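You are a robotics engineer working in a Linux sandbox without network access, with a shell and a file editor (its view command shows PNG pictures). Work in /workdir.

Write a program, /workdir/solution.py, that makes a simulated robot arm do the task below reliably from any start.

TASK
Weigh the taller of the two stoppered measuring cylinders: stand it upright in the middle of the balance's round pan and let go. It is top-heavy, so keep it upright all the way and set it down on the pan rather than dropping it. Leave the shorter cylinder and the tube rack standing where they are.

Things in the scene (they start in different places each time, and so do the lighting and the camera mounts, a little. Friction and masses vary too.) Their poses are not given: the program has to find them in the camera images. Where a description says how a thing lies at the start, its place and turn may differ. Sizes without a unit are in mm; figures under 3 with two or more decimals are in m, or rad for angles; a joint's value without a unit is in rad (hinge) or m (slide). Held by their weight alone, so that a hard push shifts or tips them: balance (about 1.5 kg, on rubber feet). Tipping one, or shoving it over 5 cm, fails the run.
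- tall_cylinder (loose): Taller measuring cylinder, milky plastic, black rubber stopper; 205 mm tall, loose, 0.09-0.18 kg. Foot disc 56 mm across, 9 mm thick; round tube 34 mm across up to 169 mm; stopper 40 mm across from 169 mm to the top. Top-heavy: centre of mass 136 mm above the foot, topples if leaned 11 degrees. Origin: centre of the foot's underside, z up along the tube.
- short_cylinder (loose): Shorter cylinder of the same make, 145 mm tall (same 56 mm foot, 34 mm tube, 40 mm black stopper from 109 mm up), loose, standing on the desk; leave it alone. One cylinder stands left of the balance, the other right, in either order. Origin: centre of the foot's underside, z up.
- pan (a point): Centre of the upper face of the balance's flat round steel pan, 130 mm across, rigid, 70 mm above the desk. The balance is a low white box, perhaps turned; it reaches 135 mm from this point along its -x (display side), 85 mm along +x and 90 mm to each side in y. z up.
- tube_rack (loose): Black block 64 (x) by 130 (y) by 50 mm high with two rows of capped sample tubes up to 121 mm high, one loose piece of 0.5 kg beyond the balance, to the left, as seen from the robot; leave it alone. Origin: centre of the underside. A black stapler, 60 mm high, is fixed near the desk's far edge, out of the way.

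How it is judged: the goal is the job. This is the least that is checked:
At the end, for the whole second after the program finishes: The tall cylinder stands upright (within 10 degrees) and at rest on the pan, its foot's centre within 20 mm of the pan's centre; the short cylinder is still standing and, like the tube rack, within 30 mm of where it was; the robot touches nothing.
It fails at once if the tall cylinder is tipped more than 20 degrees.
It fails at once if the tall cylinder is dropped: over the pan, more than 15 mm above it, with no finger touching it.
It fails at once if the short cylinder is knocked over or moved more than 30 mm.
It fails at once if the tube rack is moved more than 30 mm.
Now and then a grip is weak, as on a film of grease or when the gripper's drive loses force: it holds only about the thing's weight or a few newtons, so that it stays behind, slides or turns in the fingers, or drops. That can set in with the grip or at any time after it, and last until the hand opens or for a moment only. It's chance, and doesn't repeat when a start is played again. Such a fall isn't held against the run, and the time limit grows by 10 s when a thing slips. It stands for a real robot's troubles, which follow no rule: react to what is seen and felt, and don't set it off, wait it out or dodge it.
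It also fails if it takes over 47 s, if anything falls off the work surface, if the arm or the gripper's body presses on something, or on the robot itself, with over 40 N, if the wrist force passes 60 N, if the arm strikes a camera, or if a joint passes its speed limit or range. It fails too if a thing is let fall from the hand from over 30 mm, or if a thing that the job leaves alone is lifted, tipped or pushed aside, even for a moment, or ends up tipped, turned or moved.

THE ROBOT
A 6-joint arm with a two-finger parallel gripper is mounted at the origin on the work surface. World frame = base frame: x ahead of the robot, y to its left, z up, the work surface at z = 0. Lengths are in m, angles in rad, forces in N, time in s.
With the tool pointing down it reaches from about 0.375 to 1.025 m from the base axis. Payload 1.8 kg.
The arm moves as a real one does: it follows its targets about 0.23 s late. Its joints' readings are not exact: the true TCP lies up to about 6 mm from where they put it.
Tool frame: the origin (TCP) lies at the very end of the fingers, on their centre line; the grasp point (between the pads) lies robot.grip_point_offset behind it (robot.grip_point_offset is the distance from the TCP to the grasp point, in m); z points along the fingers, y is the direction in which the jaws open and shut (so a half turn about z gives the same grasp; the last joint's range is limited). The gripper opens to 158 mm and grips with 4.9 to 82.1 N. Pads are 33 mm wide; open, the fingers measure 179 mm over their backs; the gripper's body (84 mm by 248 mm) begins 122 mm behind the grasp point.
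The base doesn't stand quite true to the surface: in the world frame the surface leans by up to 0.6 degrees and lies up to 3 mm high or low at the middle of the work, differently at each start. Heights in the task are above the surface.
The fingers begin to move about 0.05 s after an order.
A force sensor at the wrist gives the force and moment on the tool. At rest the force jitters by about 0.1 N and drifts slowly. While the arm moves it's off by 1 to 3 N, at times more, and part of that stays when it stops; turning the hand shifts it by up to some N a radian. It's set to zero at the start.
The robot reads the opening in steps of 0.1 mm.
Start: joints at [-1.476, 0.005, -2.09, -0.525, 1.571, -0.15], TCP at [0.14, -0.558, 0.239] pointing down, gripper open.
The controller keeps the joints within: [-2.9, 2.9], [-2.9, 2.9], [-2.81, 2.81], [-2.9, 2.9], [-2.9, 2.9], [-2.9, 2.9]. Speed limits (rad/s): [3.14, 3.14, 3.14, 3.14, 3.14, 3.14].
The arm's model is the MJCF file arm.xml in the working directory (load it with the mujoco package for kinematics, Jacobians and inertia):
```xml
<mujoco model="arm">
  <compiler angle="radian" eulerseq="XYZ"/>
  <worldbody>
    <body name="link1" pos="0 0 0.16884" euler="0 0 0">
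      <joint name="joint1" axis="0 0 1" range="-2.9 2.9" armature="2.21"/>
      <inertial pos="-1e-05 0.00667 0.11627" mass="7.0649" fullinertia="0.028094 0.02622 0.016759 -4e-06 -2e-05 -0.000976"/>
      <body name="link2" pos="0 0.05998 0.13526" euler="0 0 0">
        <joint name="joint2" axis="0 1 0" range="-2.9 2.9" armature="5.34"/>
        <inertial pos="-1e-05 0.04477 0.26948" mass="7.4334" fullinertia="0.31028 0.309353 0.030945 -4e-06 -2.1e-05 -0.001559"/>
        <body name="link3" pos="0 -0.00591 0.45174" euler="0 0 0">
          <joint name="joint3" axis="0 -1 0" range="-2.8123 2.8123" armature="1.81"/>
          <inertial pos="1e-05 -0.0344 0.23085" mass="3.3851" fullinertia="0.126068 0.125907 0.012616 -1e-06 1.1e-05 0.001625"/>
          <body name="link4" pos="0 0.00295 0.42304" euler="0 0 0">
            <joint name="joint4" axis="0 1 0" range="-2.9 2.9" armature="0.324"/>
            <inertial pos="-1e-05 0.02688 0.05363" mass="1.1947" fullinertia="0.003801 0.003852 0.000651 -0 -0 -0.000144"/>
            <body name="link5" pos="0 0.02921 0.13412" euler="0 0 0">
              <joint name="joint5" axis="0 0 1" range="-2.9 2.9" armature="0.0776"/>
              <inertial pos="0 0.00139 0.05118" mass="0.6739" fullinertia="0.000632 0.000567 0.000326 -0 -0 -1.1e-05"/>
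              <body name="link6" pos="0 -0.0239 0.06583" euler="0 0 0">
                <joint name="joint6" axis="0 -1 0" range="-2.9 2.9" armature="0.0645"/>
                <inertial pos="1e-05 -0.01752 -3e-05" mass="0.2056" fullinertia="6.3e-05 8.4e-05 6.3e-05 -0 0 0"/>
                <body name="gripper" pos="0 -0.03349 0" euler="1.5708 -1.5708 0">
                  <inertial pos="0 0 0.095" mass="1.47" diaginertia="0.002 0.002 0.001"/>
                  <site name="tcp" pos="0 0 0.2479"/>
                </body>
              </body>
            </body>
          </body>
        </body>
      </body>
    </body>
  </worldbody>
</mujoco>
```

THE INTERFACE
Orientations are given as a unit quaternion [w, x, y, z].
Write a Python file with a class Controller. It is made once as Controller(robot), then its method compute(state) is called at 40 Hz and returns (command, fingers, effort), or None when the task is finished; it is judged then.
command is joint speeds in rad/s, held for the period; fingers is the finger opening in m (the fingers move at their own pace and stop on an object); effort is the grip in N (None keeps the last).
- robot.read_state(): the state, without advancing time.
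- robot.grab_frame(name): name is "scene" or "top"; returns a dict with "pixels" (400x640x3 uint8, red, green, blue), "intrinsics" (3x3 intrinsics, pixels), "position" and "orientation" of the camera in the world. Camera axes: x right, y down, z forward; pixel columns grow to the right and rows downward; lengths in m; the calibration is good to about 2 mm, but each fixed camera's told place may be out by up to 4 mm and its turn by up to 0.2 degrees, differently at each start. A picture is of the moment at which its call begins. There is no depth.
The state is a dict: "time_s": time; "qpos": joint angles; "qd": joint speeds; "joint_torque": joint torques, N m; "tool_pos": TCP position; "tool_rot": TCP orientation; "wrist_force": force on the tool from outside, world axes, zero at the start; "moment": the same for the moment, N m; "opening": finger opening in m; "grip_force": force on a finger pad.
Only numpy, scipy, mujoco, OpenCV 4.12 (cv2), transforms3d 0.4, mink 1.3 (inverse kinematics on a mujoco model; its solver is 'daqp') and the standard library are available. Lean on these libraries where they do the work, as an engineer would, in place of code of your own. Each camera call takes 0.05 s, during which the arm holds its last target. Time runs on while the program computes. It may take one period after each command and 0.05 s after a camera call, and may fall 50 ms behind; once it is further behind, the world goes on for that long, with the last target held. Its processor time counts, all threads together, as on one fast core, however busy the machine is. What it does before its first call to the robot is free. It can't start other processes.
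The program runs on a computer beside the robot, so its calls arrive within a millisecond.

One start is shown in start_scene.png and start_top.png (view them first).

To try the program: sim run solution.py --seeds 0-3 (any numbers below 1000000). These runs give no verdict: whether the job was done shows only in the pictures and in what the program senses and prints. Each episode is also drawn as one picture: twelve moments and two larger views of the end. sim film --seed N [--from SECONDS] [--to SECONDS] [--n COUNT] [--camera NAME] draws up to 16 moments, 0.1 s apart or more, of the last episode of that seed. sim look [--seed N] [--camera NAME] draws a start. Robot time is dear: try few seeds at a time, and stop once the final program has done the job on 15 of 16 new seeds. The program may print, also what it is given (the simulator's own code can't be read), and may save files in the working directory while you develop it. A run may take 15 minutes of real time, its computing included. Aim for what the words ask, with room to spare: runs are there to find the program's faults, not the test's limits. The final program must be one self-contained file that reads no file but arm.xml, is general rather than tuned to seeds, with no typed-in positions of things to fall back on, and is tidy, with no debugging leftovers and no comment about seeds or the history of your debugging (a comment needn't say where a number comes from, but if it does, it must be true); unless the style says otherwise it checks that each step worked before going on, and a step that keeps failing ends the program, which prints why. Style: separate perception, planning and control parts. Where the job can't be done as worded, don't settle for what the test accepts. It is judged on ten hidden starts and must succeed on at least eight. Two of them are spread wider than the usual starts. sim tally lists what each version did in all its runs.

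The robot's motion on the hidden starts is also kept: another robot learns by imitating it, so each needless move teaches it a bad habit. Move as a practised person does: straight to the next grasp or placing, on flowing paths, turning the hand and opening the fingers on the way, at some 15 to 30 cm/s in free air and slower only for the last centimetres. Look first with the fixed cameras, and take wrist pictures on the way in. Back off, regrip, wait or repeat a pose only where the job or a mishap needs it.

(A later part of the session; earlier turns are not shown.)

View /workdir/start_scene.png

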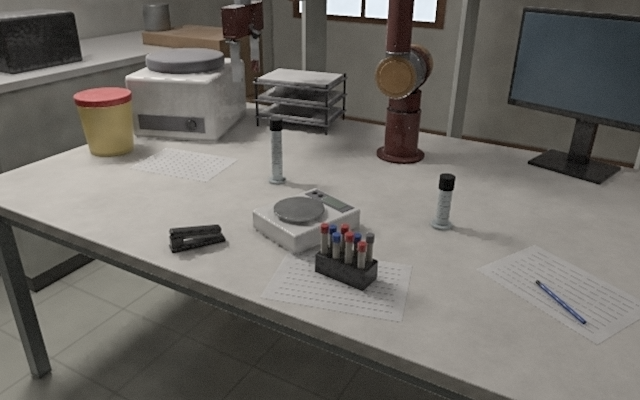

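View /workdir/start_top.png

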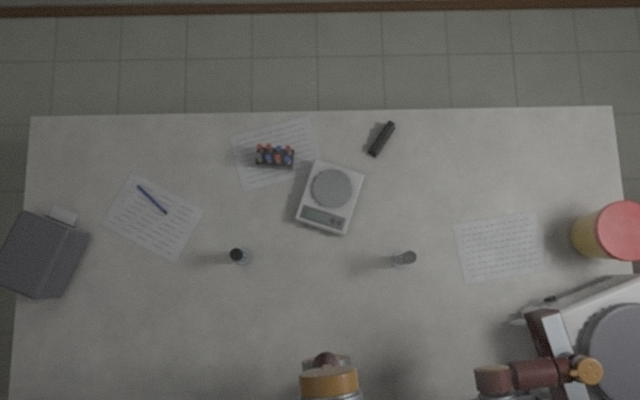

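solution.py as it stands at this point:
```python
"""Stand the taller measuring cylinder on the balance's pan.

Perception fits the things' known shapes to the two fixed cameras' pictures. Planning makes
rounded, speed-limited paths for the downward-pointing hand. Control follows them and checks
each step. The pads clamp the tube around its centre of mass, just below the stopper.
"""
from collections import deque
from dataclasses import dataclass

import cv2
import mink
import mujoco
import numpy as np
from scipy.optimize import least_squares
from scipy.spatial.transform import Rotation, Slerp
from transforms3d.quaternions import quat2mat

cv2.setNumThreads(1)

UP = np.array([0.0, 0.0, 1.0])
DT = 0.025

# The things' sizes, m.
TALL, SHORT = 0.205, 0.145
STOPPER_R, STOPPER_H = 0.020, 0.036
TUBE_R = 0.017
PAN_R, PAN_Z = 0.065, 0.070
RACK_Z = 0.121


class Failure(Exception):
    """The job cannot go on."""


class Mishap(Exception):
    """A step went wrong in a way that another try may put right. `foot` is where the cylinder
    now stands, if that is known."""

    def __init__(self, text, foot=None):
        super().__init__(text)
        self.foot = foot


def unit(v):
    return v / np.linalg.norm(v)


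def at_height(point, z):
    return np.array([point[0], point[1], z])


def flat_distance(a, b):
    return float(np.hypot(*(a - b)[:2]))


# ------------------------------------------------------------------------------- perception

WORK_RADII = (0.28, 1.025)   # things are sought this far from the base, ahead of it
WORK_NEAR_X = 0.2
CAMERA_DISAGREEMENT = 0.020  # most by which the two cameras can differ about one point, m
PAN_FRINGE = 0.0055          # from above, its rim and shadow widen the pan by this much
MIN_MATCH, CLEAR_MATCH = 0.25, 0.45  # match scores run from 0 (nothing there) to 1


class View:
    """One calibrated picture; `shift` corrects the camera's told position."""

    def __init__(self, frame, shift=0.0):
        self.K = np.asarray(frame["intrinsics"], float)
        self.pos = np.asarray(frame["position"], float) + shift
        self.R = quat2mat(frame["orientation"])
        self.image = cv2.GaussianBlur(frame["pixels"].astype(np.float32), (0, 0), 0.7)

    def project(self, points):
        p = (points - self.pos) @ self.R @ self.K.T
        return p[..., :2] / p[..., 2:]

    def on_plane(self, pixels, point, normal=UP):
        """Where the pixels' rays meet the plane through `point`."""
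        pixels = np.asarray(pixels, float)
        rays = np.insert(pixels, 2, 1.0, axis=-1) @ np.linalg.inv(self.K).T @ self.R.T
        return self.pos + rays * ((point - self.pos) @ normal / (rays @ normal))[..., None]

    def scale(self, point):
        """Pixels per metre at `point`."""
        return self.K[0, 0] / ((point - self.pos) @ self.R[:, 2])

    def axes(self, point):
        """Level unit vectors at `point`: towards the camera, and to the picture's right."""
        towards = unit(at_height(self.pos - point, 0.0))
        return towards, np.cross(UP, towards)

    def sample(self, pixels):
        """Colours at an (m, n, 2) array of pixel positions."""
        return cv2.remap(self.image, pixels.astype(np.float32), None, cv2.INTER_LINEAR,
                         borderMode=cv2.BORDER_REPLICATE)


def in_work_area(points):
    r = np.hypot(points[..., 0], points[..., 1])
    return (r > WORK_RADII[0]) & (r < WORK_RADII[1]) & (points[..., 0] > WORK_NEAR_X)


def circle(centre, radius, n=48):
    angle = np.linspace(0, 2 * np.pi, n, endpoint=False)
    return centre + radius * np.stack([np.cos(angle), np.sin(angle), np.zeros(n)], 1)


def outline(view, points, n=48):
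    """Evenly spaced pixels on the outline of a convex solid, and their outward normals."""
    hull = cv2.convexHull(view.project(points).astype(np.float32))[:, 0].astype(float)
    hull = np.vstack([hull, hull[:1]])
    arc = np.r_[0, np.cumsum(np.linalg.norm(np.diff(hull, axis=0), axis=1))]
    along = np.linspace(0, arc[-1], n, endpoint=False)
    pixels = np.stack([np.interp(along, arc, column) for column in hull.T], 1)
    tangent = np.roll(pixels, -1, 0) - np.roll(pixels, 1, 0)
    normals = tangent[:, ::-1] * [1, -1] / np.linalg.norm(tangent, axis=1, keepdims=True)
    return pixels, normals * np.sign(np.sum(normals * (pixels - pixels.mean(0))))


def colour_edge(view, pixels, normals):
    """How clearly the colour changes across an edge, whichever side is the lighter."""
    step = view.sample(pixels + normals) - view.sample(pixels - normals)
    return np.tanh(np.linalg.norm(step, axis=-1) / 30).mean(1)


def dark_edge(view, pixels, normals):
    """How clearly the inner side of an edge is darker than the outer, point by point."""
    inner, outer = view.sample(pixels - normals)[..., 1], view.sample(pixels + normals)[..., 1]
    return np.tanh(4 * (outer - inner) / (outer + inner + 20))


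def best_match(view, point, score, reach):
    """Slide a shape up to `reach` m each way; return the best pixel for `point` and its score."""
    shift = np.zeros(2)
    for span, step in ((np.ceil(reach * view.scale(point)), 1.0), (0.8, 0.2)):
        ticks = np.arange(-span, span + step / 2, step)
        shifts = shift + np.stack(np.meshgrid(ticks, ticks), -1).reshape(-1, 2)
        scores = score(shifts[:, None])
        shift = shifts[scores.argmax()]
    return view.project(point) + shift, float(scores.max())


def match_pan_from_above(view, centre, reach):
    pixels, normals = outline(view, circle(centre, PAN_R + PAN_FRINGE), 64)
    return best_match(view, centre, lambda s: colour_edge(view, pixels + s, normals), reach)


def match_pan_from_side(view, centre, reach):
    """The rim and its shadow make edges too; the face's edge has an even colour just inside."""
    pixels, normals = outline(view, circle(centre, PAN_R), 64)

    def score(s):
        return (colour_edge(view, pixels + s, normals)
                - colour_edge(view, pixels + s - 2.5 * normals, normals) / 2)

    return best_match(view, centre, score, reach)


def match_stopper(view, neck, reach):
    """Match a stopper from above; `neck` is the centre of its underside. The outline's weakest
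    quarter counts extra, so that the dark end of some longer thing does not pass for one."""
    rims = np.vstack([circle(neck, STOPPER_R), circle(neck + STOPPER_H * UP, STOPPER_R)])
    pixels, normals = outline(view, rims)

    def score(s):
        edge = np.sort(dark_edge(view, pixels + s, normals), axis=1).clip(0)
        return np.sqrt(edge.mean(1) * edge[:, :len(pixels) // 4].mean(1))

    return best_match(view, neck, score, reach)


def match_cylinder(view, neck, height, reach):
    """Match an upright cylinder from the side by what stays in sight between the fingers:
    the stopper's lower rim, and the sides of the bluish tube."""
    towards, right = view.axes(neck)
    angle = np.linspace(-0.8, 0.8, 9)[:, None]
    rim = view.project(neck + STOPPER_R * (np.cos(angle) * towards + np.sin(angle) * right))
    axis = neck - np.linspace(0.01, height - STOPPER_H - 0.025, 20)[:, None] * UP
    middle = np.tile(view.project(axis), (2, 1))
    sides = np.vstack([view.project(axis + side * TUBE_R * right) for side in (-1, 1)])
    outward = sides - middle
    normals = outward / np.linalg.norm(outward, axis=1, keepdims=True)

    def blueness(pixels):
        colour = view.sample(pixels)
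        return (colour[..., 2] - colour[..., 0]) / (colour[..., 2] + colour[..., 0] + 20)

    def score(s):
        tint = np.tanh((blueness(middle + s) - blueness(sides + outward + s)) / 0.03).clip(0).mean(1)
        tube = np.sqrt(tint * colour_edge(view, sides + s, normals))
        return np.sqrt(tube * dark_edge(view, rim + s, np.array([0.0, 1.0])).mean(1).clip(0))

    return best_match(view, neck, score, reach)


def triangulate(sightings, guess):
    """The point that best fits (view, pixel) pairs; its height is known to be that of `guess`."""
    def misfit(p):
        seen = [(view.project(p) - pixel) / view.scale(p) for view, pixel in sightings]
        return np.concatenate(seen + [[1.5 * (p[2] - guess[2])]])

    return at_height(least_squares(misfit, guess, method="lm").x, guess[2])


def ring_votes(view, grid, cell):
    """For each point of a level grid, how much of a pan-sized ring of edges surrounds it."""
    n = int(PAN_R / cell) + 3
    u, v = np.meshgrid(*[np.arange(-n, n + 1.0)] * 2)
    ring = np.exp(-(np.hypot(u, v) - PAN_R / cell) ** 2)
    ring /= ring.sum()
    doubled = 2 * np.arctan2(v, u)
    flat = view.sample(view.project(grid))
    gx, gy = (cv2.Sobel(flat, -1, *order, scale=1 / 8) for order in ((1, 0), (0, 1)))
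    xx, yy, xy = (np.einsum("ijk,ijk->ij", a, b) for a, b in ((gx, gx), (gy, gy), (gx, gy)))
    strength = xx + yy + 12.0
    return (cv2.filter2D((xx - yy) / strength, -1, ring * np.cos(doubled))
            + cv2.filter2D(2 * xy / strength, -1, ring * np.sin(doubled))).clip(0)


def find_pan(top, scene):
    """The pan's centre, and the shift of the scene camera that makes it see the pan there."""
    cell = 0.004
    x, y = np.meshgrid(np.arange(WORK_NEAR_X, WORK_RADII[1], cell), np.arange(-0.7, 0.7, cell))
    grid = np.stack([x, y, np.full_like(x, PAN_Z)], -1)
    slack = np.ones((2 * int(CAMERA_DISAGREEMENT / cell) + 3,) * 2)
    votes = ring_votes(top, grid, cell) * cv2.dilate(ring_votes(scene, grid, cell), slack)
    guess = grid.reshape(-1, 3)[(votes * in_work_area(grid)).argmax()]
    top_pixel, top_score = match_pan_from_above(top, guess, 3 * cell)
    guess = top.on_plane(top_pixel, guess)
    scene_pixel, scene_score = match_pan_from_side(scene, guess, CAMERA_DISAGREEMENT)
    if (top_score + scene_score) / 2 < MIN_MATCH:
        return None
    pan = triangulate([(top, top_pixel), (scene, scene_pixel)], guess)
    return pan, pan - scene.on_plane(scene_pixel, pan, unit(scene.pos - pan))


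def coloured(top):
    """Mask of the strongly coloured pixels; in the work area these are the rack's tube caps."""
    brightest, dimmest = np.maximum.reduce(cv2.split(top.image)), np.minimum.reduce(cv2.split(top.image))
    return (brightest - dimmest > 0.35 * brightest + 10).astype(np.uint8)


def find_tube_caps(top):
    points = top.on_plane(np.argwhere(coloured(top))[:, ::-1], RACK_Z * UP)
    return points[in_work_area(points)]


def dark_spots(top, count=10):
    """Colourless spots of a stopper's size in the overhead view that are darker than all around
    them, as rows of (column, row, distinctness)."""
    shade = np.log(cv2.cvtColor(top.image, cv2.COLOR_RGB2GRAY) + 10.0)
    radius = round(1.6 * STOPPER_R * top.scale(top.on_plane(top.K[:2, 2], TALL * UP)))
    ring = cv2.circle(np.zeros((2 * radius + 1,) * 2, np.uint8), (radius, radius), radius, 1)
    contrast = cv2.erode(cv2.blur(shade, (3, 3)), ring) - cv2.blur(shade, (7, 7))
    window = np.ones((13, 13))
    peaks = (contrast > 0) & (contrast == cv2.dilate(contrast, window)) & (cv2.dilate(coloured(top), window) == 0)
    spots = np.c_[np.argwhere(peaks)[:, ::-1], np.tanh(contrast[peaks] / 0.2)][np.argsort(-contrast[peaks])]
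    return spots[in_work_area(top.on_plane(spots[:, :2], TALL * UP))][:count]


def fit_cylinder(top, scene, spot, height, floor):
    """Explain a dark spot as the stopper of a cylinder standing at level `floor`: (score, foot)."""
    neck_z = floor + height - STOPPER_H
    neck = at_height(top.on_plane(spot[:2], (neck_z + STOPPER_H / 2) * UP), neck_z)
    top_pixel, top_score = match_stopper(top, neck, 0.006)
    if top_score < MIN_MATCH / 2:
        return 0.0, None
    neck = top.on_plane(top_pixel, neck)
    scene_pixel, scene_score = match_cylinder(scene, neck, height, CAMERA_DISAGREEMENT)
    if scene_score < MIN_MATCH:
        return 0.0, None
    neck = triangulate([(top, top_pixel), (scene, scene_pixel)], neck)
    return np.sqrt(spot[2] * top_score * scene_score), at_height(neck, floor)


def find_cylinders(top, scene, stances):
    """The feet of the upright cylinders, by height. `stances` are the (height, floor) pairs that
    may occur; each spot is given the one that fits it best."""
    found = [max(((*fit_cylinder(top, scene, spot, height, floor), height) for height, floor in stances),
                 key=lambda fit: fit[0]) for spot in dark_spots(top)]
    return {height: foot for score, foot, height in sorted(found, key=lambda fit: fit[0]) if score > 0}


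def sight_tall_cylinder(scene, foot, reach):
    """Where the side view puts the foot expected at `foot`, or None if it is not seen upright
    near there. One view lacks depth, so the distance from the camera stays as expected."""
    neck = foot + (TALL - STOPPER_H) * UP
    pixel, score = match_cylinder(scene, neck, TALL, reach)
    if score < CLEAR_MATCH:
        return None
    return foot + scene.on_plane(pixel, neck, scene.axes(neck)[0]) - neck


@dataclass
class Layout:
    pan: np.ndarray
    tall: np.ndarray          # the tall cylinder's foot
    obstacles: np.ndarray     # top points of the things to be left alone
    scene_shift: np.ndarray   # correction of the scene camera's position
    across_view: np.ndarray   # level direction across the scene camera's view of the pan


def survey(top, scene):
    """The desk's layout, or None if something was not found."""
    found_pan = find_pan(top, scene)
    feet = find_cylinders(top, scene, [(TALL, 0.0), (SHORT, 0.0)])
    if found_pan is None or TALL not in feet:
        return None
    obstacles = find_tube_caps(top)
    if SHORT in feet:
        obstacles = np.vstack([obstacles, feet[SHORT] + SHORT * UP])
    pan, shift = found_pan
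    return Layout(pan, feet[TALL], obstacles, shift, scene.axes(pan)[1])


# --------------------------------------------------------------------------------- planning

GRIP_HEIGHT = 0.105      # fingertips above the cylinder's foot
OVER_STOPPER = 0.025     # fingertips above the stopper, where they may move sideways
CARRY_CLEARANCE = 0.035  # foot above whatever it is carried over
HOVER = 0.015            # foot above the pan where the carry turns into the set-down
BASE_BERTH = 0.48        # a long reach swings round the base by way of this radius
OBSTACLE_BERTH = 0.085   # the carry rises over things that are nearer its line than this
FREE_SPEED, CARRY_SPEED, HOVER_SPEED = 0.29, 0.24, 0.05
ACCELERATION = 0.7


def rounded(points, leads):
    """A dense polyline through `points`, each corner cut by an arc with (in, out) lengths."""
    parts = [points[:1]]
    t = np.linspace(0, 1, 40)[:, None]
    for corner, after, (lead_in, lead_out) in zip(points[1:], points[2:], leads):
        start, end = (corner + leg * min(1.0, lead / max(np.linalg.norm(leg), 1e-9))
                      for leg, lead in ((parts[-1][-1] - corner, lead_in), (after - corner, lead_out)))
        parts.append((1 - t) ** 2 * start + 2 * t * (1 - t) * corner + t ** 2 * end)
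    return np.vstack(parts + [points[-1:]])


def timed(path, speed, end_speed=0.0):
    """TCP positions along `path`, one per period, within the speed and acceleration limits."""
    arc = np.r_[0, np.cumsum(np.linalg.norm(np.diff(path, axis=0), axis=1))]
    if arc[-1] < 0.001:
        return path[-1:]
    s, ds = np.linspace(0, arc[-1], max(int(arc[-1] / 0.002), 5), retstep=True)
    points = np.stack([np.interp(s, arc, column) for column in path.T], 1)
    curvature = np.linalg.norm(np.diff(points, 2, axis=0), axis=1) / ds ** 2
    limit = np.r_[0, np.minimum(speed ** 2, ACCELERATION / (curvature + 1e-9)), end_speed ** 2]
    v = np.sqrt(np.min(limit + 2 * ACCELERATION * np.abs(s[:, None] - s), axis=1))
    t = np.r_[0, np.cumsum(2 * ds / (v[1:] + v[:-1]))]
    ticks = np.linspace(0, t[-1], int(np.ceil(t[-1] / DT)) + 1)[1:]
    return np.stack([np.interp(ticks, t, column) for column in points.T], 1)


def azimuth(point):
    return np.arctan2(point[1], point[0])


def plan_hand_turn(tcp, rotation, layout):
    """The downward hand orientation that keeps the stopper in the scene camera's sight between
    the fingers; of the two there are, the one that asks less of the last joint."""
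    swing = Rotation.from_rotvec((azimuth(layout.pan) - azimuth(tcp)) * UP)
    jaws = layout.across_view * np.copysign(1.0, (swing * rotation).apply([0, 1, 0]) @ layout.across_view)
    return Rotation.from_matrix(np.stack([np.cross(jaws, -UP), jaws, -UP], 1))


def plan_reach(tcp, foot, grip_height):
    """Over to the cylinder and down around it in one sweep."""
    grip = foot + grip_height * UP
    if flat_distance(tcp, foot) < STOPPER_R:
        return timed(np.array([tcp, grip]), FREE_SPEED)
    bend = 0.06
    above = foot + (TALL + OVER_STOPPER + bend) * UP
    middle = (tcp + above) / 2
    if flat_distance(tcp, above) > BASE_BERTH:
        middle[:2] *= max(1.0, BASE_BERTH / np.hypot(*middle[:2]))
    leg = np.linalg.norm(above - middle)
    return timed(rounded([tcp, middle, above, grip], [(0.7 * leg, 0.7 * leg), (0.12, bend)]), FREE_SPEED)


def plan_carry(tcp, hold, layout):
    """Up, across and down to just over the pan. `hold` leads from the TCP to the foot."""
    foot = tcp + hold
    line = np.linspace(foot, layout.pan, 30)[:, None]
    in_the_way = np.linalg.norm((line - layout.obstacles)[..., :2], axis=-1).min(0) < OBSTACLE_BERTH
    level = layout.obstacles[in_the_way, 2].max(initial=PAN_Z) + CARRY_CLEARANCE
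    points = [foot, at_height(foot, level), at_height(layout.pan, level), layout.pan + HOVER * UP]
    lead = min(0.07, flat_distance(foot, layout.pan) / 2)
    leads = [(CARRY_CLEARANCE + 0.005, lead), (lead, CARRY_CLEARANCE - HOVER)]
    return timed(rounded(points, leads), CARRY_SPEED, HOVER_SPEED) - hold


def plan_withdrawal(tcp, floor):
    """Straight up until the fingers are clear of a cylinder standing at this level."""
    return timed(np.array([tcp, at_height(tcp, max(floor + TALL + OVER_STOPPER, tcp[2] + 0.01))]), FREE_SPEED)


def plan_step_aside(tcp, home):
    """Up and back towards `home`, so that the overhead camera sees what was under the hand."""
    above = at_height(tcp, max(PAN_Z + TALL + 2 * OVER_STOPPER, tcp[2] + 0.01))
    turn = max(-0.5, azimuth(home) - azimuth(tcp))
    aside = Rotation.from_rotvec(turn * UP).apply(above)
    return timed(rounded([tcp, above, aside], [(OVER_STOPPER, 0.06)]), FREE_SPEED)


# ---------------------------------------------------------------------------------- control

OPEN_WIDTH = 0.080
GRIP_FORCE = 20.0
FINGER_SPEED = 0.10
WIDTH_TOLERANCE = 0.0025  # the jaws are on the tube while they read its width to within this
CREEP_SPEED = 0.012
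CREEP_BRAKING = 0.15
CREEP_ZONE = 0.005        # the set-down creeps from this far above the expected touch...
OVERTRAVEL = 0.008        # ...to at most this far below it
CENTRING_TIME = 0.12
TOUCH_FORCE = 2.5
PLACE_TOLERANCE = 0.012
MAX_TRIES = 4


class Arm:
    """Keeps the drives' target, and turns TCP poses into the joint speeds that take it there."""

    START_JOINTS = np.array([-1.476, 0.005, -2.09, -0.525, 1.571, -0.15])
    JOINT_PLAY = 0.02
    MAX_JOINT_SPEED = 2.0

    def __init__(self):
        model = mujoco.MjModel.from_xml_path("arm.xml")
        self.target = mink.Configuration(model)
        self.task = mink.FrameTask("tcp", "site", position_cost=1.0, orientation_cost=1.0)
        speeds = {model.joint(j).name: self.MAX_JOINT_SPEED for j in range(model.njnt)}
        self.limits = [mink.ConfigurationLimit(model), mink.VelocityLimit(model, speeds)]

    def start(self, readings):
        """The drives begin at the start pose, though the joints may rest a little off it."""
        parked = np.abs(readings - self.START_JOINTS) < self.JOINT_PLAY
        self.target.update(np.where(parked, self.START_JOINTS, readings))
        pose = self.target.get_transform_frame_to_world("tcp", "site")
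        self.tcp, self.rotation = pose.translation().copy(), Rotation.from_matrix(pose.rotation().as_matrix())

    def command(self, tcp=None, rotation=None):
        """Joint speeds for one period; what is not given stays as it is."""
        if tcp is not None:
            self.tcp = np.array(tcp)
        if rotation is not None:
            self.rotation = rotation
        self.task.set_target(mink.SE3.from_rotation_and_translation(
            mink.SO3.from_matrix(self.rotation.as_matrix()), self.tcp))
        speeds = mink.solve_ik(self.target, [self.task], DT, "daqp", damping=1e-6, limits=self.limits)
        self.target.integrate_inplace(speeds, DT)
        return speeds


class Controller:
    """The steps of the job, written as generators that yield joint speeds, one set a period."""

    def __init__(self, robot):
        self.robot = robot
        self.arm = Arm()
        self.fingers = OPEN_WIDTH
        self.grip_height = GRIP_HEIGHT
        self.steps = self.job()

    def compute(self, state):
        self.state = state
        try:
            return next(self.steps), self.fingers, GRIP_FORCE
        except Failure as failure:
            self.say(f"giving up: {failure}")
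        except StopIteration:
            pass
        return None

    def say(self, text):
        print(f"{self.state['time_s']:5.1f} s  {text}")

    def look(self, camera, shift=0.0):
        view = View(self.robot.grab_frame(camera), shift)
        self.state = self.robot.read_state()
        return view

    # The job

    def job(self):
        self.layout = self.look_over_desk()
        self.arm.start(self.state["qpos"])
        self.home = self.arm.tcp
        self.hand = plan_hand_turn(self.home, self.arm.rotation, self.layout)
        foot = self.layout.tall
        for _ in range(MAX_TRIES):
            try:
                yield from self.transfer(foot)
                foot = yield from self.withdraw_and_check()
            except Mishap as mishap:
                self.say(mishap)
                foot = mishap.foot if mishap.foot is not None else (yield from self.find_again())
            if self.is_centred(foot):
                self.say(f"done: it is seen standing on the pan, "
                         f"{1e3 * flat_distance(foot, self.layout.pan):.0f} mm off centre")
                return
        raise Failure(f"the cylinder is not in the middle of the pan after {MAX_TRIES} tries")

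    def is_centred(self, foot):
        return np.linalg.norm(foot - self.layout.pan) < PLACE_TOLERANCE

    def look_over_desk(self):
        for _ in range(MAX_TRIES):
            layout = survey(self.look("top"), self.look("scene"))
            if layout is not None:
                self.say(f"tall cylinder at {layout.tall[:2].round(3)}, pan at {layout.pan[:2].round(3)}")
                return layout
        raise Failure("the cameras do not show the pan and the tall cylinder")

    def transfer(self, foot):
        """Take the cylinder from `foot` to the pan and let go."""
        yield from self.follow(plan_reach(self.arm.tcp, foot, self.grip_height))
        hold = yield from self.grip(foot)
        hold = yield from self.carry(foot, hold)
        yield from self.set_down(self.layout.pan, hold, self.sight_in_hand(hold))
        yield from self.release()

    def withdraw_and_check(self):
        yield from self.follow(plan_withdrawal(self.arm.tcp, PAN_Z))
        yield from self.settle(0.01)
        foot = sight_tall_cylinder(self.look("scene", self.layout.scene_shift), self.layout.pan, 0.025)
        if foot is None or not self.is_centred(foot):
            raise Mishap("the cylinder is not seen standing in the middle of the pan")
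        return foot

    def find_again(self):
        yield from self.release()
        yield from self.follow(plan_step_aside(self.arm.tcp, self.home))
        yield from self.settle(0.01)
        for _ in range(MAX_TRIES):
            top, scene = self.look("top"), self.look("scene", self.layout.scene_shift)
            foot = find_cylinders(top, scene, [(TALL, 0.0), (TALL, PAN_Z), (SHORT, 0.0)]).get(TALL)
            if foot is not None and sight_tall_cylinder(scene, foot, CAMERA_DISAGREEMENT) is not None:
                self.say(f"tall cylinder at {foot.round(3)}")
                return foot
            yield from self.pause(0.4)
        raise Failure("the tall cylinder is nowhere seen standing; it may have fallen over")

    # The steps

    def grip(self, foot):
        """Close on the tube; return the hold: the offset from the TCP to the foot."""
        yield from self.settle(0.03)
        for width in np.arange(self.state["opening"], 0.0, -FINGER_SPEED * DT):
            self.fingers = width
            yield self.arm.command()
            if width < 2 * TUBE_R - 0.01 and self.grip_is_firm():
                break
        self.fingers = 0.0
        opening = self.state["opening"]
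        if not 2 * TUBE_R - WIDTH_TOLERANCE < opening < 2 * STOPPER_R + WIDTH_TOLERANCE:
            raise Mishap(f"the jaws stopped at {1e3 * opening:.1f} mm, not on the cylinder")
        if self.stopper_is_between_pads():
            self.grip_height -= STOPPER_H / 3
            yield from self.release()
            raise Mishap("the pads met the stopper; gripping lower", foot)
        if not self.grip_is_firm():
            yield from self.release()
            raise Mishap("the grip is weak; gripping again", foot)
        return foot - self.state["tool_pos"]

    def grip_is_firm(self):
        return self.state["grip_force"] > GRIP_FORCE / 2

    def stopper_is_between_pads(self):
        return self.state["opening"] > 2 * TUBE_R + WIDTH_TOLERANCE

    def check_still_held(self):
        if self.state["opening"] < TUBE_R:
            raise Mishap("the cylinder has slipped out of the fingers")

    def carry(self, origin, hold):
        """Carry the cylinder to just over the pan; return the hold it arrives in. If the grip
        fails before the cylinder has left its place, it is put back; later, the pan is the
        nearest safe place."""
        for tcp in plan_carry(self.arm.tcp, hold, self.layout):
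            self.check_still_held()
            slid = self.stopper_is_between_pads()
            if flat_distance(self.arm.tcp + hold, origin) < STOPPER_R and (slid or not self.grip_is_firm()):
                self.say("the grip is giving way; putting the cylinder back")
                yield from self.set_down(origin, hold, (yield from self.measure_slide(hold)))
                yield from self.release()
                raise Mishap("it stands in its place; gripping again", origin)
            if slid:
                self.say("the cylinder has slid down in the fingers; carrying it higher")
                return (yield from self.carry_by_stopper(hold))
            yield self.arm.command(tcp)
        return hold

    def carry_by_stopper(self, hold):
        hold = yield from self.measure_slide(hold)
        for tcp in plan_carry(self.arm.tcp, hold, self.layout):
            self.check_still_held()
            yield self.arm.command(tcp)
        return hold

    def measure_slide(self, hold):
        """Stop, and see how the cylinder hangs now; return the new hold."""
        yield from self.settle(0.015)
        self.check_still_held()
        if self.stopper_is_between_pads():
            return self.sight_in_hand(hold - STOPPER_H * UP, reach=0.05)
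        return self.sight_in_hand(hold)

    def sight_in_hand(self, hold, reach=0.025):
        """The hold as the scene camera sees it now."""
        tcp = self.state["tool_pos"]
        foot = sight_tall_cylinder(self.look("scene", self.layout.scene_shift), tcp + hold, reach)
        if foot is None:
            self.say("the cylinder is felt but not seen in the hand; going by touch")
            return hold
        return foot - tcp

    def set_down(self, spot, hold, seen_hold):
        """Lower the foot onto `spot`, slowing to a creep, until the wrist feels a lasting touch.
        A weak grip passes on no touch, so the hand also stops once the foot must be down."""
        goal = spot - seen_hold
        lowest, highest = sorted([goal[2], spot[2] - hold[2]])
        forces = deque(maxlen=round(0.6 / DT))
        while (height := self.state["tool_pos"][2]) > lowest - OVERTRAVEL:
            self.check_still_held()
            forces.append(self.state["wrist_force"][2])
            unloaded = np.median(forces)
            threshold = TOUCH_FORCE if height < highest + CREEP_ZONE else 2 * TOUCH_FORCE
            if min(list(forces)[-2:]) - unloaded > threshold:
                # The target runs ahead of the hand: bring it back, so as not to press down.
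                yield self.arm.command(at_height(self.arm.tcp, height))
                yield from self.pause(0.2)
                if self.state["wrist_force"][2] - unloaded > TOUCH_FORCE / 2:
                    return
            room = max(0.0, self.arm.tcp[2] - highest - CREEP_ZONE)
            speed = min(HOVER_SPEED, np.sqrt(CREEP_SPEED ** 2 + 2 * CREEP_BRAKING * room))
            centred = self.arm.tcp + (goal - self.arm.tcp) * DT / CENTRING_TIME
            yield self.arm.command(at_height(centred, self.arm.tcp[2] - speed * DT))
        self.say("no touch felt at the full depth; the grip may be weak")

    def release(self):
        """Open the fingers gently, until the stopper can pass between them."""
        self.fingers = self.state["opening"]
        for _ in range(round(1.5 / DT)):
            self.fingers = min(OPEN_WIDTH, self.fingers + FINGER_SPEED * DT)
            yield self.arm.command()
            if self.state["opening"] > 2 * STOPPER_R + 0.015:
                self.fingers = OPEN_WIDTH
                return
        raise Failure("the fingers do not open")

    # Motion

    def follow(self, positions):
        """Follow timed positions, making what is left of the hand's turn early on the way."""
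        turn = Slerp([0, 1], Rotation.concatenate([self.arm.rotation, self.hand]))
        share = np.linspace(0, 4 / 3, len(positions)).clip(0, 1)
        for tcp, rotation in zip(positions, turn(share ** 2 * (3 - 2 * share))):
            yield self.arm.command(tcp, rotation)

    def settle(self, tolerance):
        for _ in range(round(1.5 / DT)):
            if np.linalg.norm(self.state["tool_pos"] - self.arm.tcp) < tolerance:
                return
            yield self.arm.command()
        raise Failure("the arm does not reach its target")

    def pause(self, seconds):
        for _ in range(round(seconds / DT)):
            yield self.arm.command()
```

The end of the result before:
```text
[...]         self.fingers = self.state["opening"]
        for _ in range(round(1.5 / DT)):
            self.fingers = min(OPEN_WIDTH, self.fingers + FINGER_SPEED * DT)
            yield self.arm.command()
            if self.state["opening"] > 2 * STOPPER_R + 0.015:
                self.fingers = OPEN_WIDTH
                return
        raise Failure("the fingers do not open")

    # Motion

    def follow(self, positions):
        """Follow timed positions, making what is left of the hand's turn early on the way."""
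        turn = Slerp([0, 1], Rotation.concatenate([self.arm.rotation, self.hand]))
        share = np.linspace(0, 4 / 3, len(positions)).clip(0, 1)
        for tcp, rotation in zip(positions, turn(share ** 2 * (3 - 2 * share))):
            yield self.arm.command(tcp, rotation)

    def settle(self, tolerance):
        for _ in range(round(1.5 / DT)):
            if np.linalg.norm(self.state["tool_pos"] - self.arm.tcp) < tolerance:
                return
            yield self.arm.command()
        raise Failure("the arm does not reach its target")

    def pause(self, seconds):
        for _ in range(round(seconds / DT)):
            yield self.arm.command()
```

```bash
cd /workdir; python - <<'E'
s=open('solution.py').read()
def rep(a,b):
    global s
    assert a in s,a
    s=s.replace(a,b)
rep("# most by which the two cameras can differ about one point, m","# allowance for the two cameras differing about one point")
rep("# from above, its rim and shadow widen the pan by this much","# from above, rim and shadow add about this to the pan's radius")
rep('''its height is known to be that of `guess`."""''','''its height is known to be that of `guess`,
    somewhat more closely than either camera can tell."""''')
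rep('''    brightest, dimmest = np.maximum.reduce(cv2.split(top.image)), np.minimum.reduce(cv2.split(top.image))
''','''    channels = cv2.split(top.image)
    brightest, dimmest = np.maximum.reduce(channels), np.minimum.reduce(channels)
''')
rep('''    peaks = (contrast > 0) & (contrast == cv2.dilate(contrast, window)) & (cv2.dilate(coloured(top), window) == 0)
    spots = np.c_[np.argwhere(peaks)[:, ::-1], np.tanh(contrast[peaks] / 0.2)][np.argsort(-contrast[peaks])]
''','''    colourless = cv2.dilate(coloured(top), window) == 0
    peaks = colourless & (contrast > 0) & (contrast == cv2.dilate(contrast, window))
    spots = np.c_[np.argwhere(peaks)[:, ::-1], np.tanh(contrast[peaks] / 0.2)]
    spots = spots[np.argsort(-contrast[peaks])]
''')
rep('''    found = [max(((*fit_cylinder(top, scene, spot, height, floor), height) for height, floor in stances),
                 key=lambda fit: fit[0]) for spot in dark_spots(top)]
    return {height: foot for score, foot, height in sorted(found, key=lambda fit: fit[0]) if score > 0}
''','''    feet, best = {}, {}
    for spot in dark_spots(top):
        fits = [(*fit_cylinder(top, scene, spot, height, floor), height) for height, floor in stances]
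        score, foot, height = max(fits, key=lambda fit: fit[0])
        if score > best.get(height, 0.0):
            feet[height], best[height] = foot, score
    return feet
''')
rep('''    jaws = layout.across_view * np.copysign(1.0, (swing * rotation).apply([0, 1, 0]) @ layout.across_view)
''','''    jaws_if_unturned = (swing * rotation).apply([0, 1, 0])
    jaws = layout.across_view * np.copysign(1.0, jaws_if_unturned @ layout.across_view)
''')
rep('''    return timed(rounded([tcp, middle, above, grip], [(0.7 * leg, 0.7 * leg), (0.12, bend)]), FREE_SPEED)
''','''    leads = [(0.7 * leg, 0.7 * leg), (2 * bend, bend)]
    return timed(rounded([tcp, middle, above, grip], leads), FREE_SPEED)
''')
rep('''def plan_withdrawal(tcp, floor):
    """Straight up until the fingers are clear of a cylinder standing at this level."""
    return timed(np.array([tcp, at_height(tcp, max(floor + TALL + OVER_STOPPER, tcp[2] + 0.01))]), FREE_SPEED)
''','''def plan_withdrawal(tcp):
    """Straight up until the fingers are clear of the cylinder on the pan."""
    return timed(np.array([tcp, at_height(tcp, PAN_Z + TALL + OVER_STOPPER)]), FREE_SPEED)
''')
rep("plan_withdrawal(self.arm.tcp, PAN_Z)","plan_withdrawal(self.arm.tcp)")
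rep('''        self.tcp, self.rotation = pose.translation().copy(), Rotation.from_matrix(pose.rotation().as_matrix())
''','''        self.tcp = pose.translation().copy()
        self.rotation = Rotation.from_matrix(pose.rotation().as_matrix())
''')
rep('''        self.fingers = 0.0
        opening =''','''        self.fingers = 0.0
        yield from self.pause(0.05)
        self.was_firm = self.grip_is_firm()
        opening =''')
rep('''        if self.state["opening"] < TUBE_R:
            raise Mishap("the cylinder has slipped out of the fingers")
''','''        if self.state["opening"] < TUBE_R:
            raise Mishap("the cylinder has slipped out of the fingers")
        if self.was_firm and not self.grip_is_firm():
            self.say("the grip has lost force")
        self.was_firm = self.grip_is_firm()
''')
rep('''            return hold
        return foot - tcp
''','''            return hold
        if (sag := (tcp + hold - foot)[2]) > CREEP_ZONE:
            self.say(f"the cylinder hangs {1e3 * sag:.0f} mm lower than expected")
        return foot - tcp
''')
rep("unloaded > TOUCH_FORCE / 2:","unloaded > TOUCH_FORCE:")
rep('''        self.grip_height = GRIP_HEIGHT
''','''        self.grip_height = GRIP_HEIGHT
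        self.was_firm = False
        self.state = self.layout = self.home = self.hand = None
''')
rep('f"done: it is seen standing on the pan, "','"done: it is seen standing on the pan, "')
rep('''mm off centre")''','''mm to the side of its centre")''')
open('solution.py','w').write(s)
E
awk 'length>110' solution.py; python tl.py | head -4
mk(){ (cat solution.py wrap.py tamper.py; echo "$2") > $1.py; }
mk tA "MODE,WIN,WIDTH='open',(0.25,99),0.0352"; mk tB "MODE,WIN,WIDTH='open',(1.2,99),0.0375"
sim run tA.py --seeds 57-57; sim run tB.py --seeds 13-13
```

```text
s tall tallAsShort short shortAsTall rest panT panS shift pan tall dist obst i j
[ 0.    0.49  0.    0.53  0.    0.    0.47  0.4   0.55  0.42 -0.12  0.34 -0.41  0.16  0.11  0.    0.  ]
[58.    0.72  0.4   0.74  0.    0.    0.67  0.64  2.13  0.53  0.    0.53 -0.17  0.29  0.47  1.    0.  ]
[111.     0.83   0.55   0.86   0.61   0.47   0.85   0.92  12.81   0.68   0.14   0.68   0.39   0.5    0.69   2.     2.  ]
seed 57: ran (14.8 s, 0.07 s of it while the program computed)
  peaks (forces smoothed over 0.04 s; joint_speed as a share of its limit): {'wrist_N': 5.3, 'joint_speed': 0.21}
  printed:
      0.1 s  tall cylinder at [0.6  0.21], pan at [0.615 0.029]
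      5.4 s  the grip has lost force
      5.4 s  the grip is giving way; putting the cylinder back
      5.7 s  the cylinder hangs 5 mm lower than expected
      5.7 s    [seen-hold [ 1.2 -3.5 -5.4]]
      8.1 s  no touch felt at the full depth; the grip may be weak
      8.1 s    [down: kin [-1.6  3.6 -8.3] vis [ -0.3   0.2 -13.7]]
      8.4 s  it stands in its place; gripping again
     10.9 s    [seen-hold [ 2.3 -4.4  6.3]]
     12.1 s    [down: kin [-0.8  4.1 -0.3] vis [ 1.4 -0.3  6. ]]
     13.5 s    [final seen [-0.8  1.6  5.7]]
     13.5 s  done: it is seen standing on the pan, 2 mm to the side of its centre
    weak 117 [(5.42, 0.0, 34.2), (5.45, 0.0, 34.6), (5.47, 0.0, 34.9)] [(8.38, 0.0, 54.1)]
    log 11
seed 57 drawn, picture: /workdir/pics/film_25_57.png
1 run
seed 13: ran (10.44 s, 0.07 s of it while the program computed)
  peaks (forces smoothed over 0.04 s; joint_speed as a share of its limit): {'wrist_N': 5.37, 'joint_speed': 0.32}
  printed:
      0.1 s  tall cylinder at [ 0.382 -0.301], pan at [ 0.635 -0.008]
      4.5 s  the grip has lost force
      4.6 s  the cylinder has slid down in the fingers; carrying it higher
      4.8 s    [seen-hold [ 1.1 -1.8 25.2]]
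      6.1 s    [seen-hold [ 0. -0. -2.]]
      7.8 s  no touch felt at the full depth; the grip may be weak
      7.8 s    [down: kin [-0.2  0.3 -8.1] vis [ -0.2   0.2 -10.1]]
      9.1 s    [final seen [ 0.2 -0.3  6.1]]
      9.1 s  done: it is seen standing on the pan, 0 mm to the side of its centre
    weak 128 [(4.52, 0.0, 35.0), (4.54, 1.4, 36.1), (4.57, 3.7, 36.6)] [(7.79, 0.0, 37.5)]
    log 12
seed 13 drawn, picture: /workdir/pics/film_26_13.png
1 run
```

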